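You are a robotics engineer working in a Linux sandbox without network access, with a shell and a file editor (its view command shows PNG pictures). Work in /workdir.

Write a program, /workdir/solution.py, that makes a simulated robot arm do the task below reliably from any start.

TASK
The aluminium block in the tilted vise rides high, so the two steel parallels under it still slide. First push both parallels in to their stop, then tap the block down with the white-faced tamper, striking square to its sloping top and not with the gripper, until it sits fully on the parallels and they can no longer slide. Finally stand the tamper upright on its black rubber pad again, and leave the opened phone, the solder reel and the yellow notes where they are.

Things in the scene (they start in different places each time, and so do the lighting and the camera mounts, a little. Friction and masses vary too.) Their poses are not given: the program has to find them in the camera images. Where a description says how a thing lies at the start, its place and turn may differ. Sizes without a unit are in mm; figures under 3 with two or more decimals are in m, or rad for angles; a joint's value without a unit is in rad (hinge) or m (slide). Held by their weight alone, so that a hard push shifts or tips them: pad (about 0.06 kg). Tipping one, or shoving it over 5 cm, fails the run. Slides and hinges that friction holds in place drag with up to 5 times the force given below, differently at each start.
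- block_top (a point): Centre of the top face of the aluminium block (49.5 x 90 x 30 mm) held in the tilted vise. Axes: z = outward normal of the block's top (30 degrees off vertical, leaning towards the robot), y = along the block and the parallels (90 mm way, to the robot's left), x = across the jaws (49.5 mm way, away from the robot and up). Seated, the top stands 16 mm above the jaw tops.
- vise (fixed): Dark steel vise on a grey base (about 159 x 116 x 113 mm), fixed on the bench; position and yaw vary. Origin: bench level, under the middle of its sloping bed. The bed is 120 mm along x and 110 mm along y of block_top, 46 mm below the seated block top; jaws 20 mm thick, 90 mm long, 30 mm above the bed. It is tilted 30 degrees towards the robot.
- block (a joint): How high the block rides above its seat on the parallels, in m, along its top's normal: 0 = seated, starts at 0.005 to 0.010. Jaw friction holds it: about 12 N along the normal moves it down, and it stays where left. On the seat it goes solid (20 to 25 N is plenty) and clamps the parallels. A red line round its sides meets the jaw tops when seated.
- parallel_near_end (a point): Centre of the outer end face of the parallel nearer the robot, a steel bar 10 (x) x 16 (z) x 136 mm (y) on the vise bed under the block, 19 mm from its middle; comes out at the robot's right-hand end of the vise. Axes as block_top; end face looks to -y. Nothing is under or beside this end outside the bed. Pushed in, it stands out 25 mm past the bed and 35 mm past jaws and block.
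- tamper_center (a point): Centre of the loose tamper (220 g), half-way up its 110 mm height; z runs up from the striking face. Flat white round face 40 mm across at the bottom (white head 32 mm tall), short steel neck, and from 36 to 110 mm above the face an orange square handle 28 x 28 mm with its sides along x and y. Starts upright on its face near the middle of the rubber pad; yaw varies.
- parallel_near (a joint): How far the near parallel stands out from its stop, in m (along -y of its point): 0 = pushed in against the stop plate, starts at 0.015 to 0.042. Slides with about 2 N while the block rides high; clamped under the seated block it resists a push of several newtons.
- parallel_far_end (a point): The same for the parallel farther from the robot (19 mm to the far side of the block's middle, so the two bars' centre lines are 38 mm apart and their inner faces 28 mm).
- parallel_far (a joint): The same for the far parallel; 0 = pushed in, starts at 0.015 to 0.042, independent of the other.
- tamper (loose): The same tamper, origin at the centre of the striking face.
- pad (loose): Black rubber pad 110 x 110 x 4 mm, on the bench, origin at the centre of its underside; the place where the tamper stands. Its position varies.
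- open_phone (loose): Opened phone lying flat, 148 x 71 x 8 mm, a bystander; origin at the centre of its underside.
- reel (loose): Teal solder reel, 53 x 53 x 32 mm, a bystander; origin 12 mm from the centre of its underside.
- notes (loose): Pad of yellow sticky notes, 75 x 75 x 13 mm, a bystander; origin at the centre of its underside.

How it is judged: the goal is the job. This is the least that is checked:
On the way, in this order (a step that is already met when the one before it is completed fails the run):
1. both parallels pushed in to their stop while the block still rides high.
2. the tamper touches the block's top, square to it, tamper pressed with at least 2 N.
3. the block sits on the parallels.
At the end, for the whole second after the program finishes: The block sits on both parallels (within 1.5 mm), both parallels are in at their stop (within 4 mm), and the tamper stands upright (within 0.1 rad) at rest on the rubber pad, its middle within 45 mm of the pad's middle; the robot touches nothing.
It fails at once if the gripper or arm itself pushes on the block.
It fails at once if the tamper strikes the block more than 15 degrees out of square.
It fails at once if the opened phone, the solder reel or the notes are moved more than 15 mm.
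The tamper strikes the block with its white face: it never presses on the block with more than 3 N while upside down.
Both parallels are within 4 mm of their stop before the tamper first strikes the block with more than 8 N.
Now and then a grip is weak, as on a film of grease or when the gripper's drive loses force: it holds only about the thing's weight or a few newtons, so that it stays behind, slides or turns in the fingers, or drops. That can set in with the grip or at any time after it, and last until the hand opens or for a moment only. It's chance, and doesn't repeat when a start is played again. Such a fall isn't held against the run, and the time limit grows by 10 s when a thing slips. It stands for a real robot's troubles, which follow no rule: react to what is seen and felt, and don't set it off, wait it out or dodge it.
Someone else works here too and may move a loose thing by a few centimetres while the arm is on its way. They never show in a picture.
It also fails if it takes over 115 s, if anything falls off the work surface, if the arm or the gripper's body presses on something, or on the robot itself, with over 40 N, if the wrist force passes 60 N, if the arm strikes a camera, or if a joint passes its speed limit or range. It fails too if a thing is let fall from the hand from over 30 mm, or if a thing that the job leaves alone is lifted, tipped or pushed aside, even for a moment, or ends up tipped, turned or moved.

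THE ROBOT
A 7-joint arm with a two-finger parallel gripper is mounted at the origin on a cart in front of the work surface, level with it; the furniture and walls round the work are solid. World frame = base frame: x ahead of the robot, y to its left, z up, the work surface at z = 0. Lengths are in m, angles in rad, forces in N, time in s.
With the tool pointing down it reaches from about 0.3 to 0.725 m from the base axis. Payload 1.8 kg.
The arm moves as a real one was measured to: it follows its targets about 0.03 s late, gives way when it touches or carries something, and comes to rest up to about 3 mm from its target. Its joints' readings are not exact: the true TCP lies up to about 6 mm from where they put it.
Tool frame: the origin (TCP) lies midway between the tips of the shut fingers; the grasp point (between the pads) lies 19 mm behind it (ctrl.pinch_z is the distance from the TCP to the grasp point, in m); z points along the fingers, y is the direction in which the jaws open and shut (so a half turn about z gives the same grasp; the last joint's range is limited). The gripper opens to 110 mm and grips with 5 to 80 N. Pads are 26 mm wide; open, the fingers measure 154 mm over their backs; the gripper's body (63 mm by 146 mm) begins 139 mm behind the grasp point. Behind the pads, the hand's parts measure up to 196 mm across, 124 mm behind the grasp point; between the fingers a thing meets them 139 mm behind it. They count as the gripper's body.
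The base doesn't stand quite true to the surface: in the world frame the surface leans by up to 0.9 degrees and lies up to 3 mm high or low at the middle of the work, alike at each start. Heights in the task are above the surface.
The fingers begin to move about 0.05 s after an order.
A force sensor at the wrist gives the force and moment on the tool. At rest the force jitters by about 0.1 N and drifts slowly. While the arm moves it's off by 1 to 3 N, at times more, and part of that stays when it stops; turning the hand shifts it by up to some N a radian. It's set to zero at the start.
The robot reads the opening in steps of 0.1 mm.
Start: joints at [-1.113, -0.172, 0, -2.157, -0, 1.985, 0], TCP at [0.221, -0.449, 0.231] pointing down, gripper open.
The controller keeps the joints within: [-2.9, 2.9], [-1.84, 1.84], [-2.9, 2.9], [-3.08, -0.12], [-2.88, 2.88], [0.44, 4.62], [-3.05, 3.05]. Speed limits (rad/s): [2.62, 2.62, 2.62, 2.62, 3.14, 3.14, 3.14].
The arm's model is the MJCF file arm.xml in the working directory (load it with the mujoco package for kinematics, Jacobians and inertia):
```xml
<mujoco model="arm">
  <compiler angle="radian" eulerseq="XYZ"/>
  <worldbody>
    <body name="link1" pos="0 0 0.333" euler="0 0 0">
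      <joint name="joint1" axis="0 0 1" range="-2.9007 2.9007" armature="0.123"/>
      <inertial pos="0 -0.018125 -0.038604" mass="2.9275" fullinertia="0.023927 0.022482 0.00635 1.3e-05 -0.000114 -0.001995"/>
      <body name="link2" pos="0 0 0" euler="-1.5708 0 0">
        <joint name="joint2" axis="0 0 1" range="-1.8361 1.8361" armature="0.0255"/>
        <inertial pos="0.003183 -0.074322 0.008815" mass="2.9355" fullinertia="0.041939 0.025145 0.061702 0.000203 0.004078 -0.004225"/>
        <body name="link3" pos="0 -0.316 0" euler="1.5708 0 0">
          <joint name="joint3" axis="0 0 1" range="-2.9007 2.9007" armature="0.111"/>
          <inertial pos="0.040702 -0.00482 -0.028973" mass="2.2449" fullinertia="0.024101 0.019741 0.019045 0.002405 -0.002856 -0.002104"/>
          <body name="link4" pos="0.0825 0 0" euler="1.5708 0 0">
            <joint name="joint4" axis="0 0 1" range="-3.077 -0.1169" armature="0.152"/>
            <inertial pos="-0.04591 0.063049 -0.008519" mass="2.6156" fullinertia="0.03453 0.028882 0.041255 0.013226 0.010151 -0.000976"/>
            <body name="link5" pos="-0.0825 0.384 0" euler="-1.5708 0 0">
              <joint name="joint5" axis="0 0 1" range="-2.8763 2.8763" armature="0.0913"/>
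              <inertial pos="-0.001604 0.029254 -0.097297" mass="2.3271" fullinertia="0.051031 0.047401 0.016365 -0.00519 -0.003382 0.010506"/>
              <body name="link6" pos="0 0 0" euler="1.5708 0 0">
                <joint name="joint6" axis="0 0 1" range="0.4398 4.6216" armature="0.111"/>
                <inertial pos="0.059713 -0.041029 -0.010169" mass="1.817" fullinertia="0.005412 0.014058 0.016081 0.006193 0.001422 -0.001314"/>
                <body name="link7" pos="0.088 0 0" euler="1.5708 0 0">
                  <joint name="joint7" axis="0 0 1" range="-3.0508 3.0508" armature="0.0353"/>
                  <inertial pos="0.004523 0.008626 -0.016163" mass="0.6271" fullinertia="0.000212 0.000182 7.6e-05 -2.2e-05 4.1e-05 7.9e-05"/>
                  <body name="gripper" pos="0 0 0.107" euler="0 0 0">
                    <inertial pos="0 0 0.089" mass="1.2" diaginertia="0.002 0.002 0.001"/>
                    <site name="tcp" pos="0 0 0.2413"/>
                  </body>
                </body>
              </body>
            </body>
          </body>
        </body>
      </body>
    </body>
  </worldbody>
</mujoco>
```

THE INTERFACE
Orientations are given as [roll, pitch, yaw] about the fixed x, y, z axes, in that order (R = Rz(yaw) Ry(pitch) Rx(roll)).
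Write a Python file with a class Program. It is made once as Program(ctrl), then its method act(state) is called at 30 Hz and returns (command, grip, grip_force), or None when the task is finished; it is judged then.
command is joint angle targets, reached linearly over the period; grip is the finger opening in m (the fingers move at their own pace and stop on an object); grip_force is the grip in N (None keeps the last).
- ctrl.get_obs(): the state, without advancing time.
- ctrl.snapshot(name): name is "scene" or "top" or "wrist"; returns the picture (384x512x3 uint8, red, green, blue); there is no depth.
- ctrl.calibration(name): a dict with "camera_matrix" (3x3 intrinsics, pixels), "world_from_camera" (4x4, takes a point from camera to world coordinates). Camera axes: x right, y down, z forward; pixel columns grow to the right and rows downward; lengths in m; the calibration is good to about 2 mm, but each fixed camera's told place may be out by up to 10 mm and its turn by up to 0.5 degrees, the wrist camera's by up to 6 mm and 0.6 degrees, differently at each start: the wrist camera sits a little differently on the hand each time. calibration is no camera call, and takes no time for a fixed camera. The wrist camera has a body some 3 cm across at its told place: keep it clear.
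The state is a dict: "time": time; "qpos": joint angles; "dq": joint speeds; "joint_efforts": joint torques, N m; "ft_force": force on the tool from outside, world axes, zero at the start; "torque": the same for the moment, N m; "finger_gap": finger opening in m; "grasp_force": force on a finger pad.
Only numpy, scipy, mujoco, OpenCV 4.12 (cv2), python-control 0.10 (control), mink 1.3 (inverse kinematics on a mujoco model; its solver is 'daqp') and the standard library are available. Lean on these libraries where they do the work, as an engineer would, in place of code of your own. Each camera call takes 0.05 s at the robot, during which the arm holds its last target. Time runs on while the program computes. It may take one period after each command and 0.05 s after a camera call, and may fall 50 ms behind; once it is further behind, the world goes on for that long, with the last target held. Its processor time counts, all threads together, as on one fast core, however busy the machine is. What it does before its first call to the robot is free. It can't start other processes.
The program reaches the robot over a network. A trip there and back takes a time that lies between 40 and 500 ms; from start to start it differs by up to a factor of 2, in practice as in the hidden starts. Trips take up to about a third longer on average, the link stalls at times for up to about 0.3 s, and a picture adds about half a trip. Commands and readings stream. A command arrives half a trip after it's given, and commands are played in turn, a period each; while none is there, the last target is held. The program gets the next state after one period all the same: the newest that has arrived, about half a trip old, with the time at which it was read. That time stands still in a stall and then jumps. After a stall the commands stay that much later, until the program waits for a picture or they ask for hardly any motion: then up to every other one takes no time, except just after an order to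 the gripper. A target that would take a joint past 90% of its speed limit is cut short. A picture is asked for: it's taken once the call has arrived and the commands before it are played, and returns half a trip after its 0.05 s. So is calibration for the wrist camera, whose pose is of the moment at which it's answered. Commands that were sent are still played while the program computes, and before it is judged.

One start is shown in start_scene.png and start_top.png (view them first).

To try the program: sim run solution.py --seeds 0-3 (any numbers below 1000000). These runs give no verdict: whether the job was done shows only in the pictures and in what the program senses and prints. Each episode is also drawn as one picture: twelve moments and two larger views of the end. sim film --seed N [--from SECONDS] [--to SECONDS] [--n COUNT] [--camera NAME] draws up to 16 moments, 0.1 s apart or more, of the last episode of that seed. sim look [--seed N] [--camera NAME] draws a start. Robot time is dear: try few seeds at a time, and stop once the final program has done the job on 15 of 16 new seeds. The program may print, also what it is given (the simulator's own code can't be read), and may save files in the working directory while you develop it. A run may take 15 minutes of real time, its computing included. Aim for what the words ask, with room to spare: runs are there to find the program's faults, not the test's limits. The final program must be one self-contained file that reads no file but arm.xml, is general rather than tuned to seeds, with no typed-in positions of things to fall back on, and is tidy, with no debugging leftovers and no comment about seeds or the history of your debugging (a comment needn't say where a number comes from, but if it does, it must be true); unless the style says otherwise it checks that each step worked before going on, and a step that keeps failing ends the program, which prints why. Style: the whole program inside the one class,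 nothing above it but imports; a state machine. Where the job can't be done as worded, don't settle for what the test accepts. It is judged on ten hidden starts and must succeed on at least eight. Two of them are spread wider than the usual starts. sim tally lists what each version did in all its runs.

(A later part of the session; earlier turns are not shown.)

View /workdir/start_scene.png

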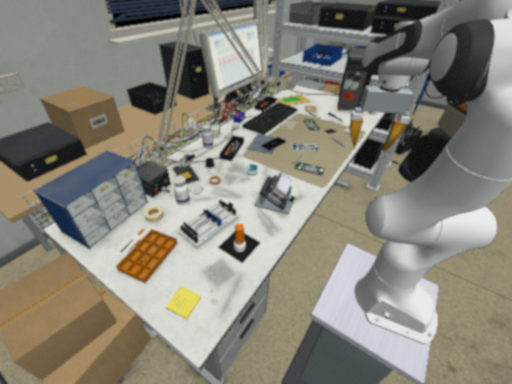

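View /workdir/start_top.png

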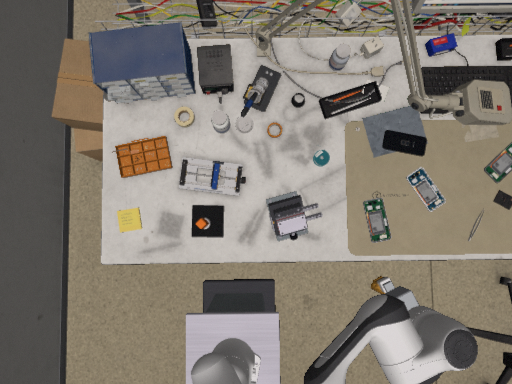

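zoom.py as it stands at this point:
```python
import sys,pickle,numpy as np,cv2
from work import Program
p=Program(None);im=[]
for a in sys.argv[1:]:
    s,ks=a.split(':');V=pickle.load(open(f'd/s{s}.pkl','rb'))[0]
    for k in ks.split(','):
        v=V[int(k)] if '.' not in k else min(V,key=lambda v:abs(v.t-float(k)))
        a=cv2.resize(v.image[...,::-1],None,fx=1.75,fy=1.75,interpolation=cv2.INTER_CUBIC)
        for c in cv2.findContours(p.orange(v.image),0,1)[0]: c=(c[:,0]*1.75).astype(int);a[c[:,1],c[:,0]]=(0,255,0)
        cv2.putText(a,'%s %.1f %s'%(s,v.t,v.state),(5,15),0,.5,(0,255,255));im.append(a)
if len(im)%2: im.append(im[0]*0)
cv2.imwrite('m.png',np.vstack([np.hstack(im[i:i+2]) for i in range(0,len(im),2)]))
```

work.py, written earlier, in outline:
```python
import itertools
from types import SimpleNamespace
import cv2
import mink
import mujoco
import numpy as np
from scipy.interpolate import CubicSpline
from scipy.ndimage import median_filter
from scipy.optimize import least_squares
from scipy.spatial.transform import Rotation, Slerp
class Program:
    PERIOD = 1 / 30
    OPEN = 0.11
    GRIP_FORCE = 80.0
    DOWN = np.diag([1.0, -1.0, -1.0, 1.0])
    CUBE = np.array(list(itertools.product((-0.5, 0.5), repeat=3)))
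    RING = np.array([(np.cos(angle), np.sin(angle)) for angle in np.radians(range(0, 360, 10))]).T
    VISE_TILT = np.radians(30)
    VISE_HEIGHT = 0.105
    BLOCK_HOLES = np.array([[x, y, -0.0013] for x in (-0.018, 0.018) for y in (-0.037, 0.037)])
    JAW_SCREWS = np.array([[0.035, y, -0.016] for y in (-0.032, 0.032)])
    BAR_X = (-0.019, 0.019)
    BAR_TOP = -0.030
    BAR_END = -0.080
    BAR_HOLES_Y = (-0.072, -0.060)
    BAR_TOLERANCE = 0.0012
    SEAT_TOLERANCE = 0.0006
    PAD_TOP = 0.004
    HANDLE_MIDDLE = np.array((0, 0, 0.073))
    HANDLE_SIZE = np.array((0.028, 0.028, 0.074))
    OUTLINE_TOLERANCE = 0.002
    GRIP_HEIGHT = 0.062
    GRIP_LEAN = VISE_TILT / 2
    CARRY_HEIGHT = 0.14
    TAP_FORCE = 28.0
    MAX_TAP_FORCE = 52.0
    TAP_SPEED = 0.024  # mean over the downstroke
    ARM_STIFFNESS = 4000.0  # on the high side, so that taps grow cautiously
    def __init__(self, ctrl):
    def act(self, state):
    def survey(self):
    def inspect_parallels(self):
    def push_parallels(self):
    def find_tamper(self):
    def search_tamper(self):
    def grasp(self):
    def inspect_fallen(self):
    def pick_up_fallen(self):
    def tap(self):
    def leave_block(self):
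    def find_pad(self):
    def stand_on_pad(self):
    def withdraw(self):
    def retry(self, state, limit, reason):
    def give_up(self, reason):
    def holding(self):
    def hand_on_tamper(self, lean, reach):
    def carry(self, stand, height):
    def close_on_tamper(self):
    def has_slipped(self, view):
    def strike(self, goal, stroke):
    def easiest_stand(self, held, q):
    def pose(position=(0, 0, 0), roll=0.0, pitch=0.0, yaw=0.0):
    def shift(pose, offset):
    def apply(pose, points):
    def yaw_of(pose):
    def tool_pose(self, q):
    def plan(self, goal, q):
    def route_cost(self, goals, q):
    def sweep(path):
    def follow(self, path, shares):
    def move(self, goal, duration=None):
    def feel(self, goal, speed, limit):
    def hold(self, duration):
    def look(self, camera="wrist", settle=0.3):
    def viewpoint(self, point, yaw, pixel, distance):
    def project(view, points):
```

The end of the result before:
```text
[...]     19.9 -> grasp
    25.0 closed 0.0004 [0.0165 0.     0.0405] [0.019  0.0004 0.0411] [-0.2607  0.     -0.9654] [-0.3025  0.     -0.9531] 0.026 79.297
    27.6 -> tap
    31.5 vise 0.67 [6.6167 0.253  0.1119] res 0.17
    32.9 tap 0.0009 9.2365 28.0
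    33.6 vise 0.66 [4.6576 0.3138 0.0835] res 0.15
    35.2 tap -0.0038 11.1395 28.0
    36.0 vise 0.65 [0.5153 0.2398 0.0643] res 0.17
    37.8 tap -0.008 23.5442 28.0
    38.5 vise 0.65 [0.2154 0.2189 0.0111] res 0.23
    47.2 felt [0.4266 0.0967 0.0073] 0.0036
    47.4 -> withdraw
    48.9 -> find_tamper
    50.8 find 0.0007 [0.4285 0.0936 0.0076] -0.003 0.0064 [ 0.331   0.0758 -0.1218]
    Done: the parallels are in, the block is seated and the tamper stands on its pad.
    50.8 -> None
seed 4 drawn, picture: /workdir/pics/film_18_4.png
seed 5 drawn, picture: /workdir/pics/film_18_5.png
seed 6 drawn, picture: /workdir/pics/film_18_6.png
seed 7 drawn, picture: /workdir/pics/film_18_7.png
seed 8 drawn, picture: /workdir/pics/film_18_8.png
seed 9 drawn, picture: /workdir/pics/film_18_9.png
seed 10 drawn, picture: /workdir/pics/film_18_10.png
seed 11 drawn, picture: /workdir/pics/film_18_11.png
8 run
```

```bash
cd /workdir; python zoom.py 6:20.9,34.0,44.5 9:22.1,4.0,27.6
```

View /workdir/m.png

View /workdir/pics/film_18_9.png

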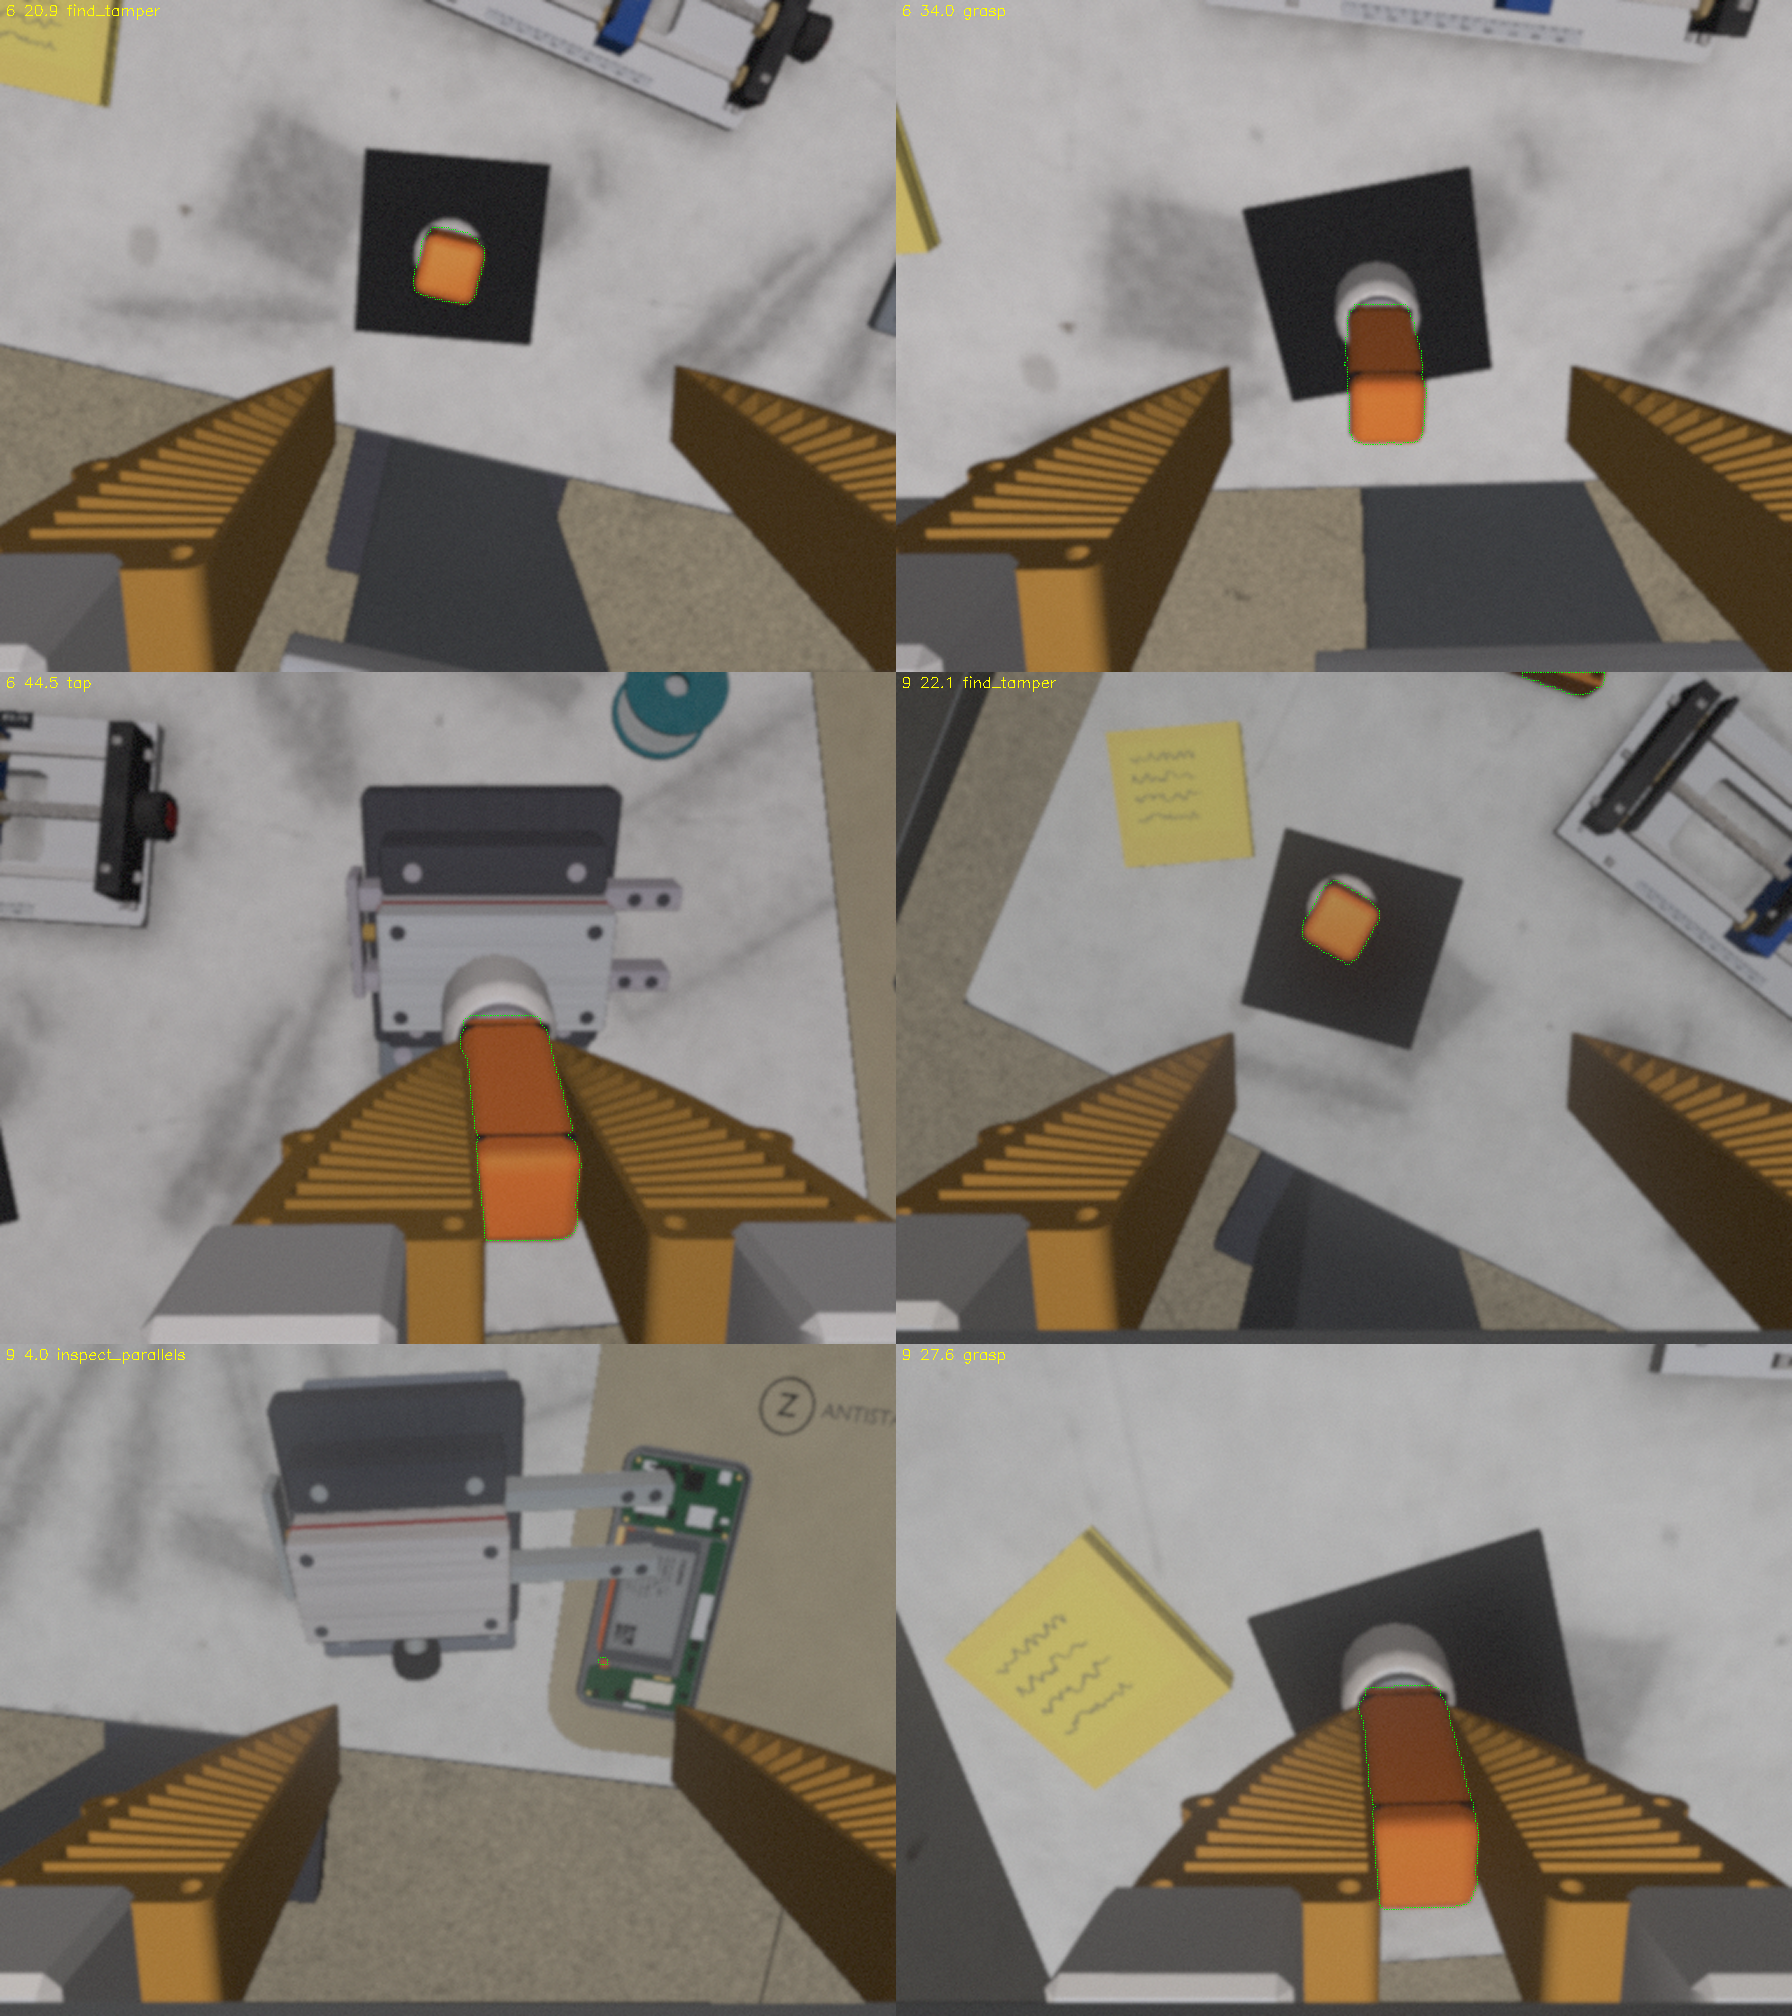

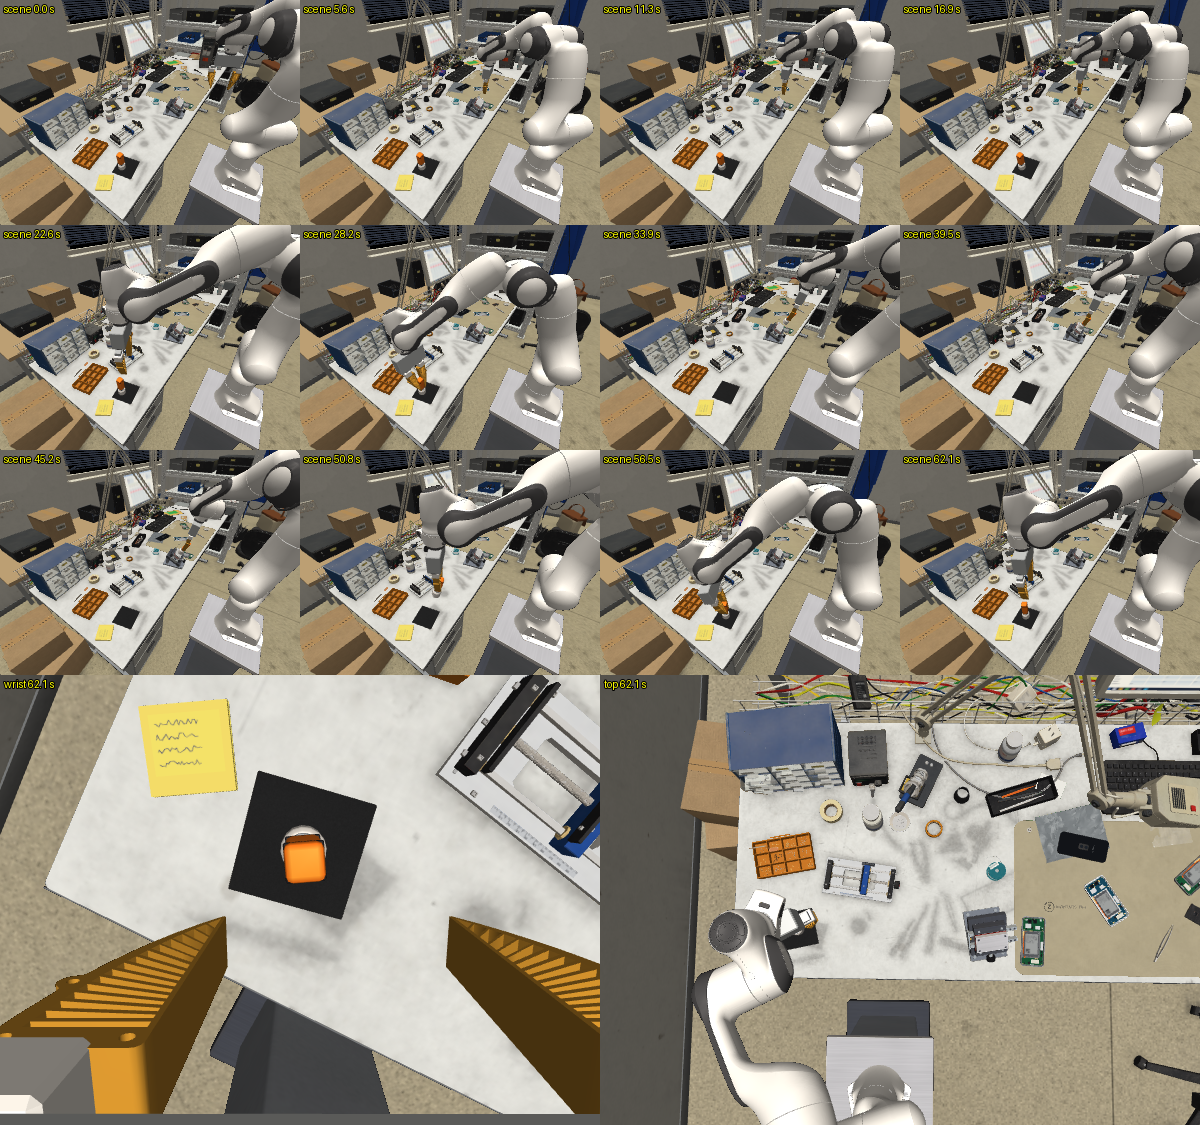

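```bash
cd /workdir; for s in $(seq 30 99); do f=$(sim look --seed $s --camera top | awk '{print $2}'); cp $f L/top_$s.png; done; cat > t5.py <<'E'
from work import *
import pickle
np.set_printoptions(precision=3, suppress=True, linewidth=200)
p=Program(None);v=pickle.load(open('d/s4.pkl','rb'))[0][1];R=[]
for i in range(100):
    v.image=cv2.imread(f'L/top_{i}.png')[...,::-1].copy()
    a=p.search_bench(v, p.vise_sketch(), .105, range(-42, 43, 7), 0.1);b=p.search_bench(v, p.pad_sketch(), .004, range(0,90,15), 0.085)
    c=cv2.getRectSubPix(v.image,(31,31),tuple(p.project(v,b[1][:3,3]+(0,0,.1))));h=cv2.cvtColor(c,cv2.COLOR_RGB2HSV).reshape(-1,3);h=h[(h[:,1]>100)&(h[:,0]<23)];h=h[np.argsort(h[:,2])[-40:]]
    R.append([i,a[0],*a[1][:2,3],np.degrees(p.yaw_of(a[1])),b[0],*b[1][:2,3],*np.median(h,0),np.hypot(*a[1][:2,3]),np.hypot(*b[1][:2,3]),np.linalg.norm(a[1][:2,3]-b[1][:2,3])])
R=np.array(R)
for j,n in enumerate('vscore vx vy yaw pscore px py hue sat val vr pr dist'.split(),1):
    o=np.argsort(R[:,j]);print(n,[(int(k),round(float(R[k,j]),3)) for k in np.r_[o[:4],o[-5:]]])
E
python t5.py
```

```text
vscore [(54, 0.687), (30, 0.691), (71, 0.72), (9, 0.727), (47, 0.894), (95, 0.894), (83, 0.895), (16, 0.898), (17, 0.904)]
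vx [(54, 0.408), (88, 0.413), (37, 0.417), (36, 0.419), (39, 0.599), (90, 0.601), (12, 0.607), (14, 0.615), (87, 0.616)]
vy [(46, -0.338), (64, -0.325), (9, -0.322), (29, -0.31), (44, -0.125), (70, -0.112), (49, -0.101), (11, -0.099), (23, -0.099)]
yaw [(0, -21.0), (11, -21.0), (28, -21.0), (23, -21.0), (70, 14.0), (82, 14.0), (73, 14.0), (97, 14.0), (99, 14.0)]
pscore [(66, 0.809), (48, 0.854), (95, 0.871), (34, 0.873), (14, 0.938), (56, 0.939), (80, 0.94), (1, 0.942), (70, 0.946)]
px [(11, 0.423), (68, 0.428), (41, 0.429), (65, 0.43), (21, 0.534), (2, 0.535), (48, 0.557), (89, 0.563), (66, 0.59)]
py [(16, -0.09), (31, -0.073), (35, -0.065), (64, -0.049), (89, 0.253), (48, 0.256), (0, 0.26), (27, 0.263), (91, 0.276)]
hue [(58, 10.0), (79, 10.0), (72, 10.0), (68, 10.0), (59, 18.0), (98, 18.0), (24, 19.0), (78, 19.0), (51, 20.0)]
sat [(54, 155.0), (15, 158.0), (93, 158.0), (35, 161.0), (11, 204.0), (87, 204.0), (44, 205.0), (74, 205.0), (45, 206.0)]
val [(45, 201.0), (56, 201.5), (72, 201.5), (96, 203.5), (52, 233.0), (81, 236.0), (0, 237.5), (18, 238.0), (3, 240.0)]
vr [(88, 0.436), (49, 0.451), (70, 0.453), (78, 0.456), (58, 0.642), (13, 0.642), (12, 0.649), (77, 0.652), (39, 0.656)]
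pr [(11, 0.435), (98, 0.437), (45, 0.438), (35, 0.446), (2, 0.579), (91, 0.581), (48, 0.613), (89, 0.617), (66, 0.635)]
dist [(16, 0.166), (35, 0.173), (20, 0.175), (87, 0.178), (27, 0.508), (13, 0.512), (39, 0.525), (48, 0.545), (9, 0.553)]
```

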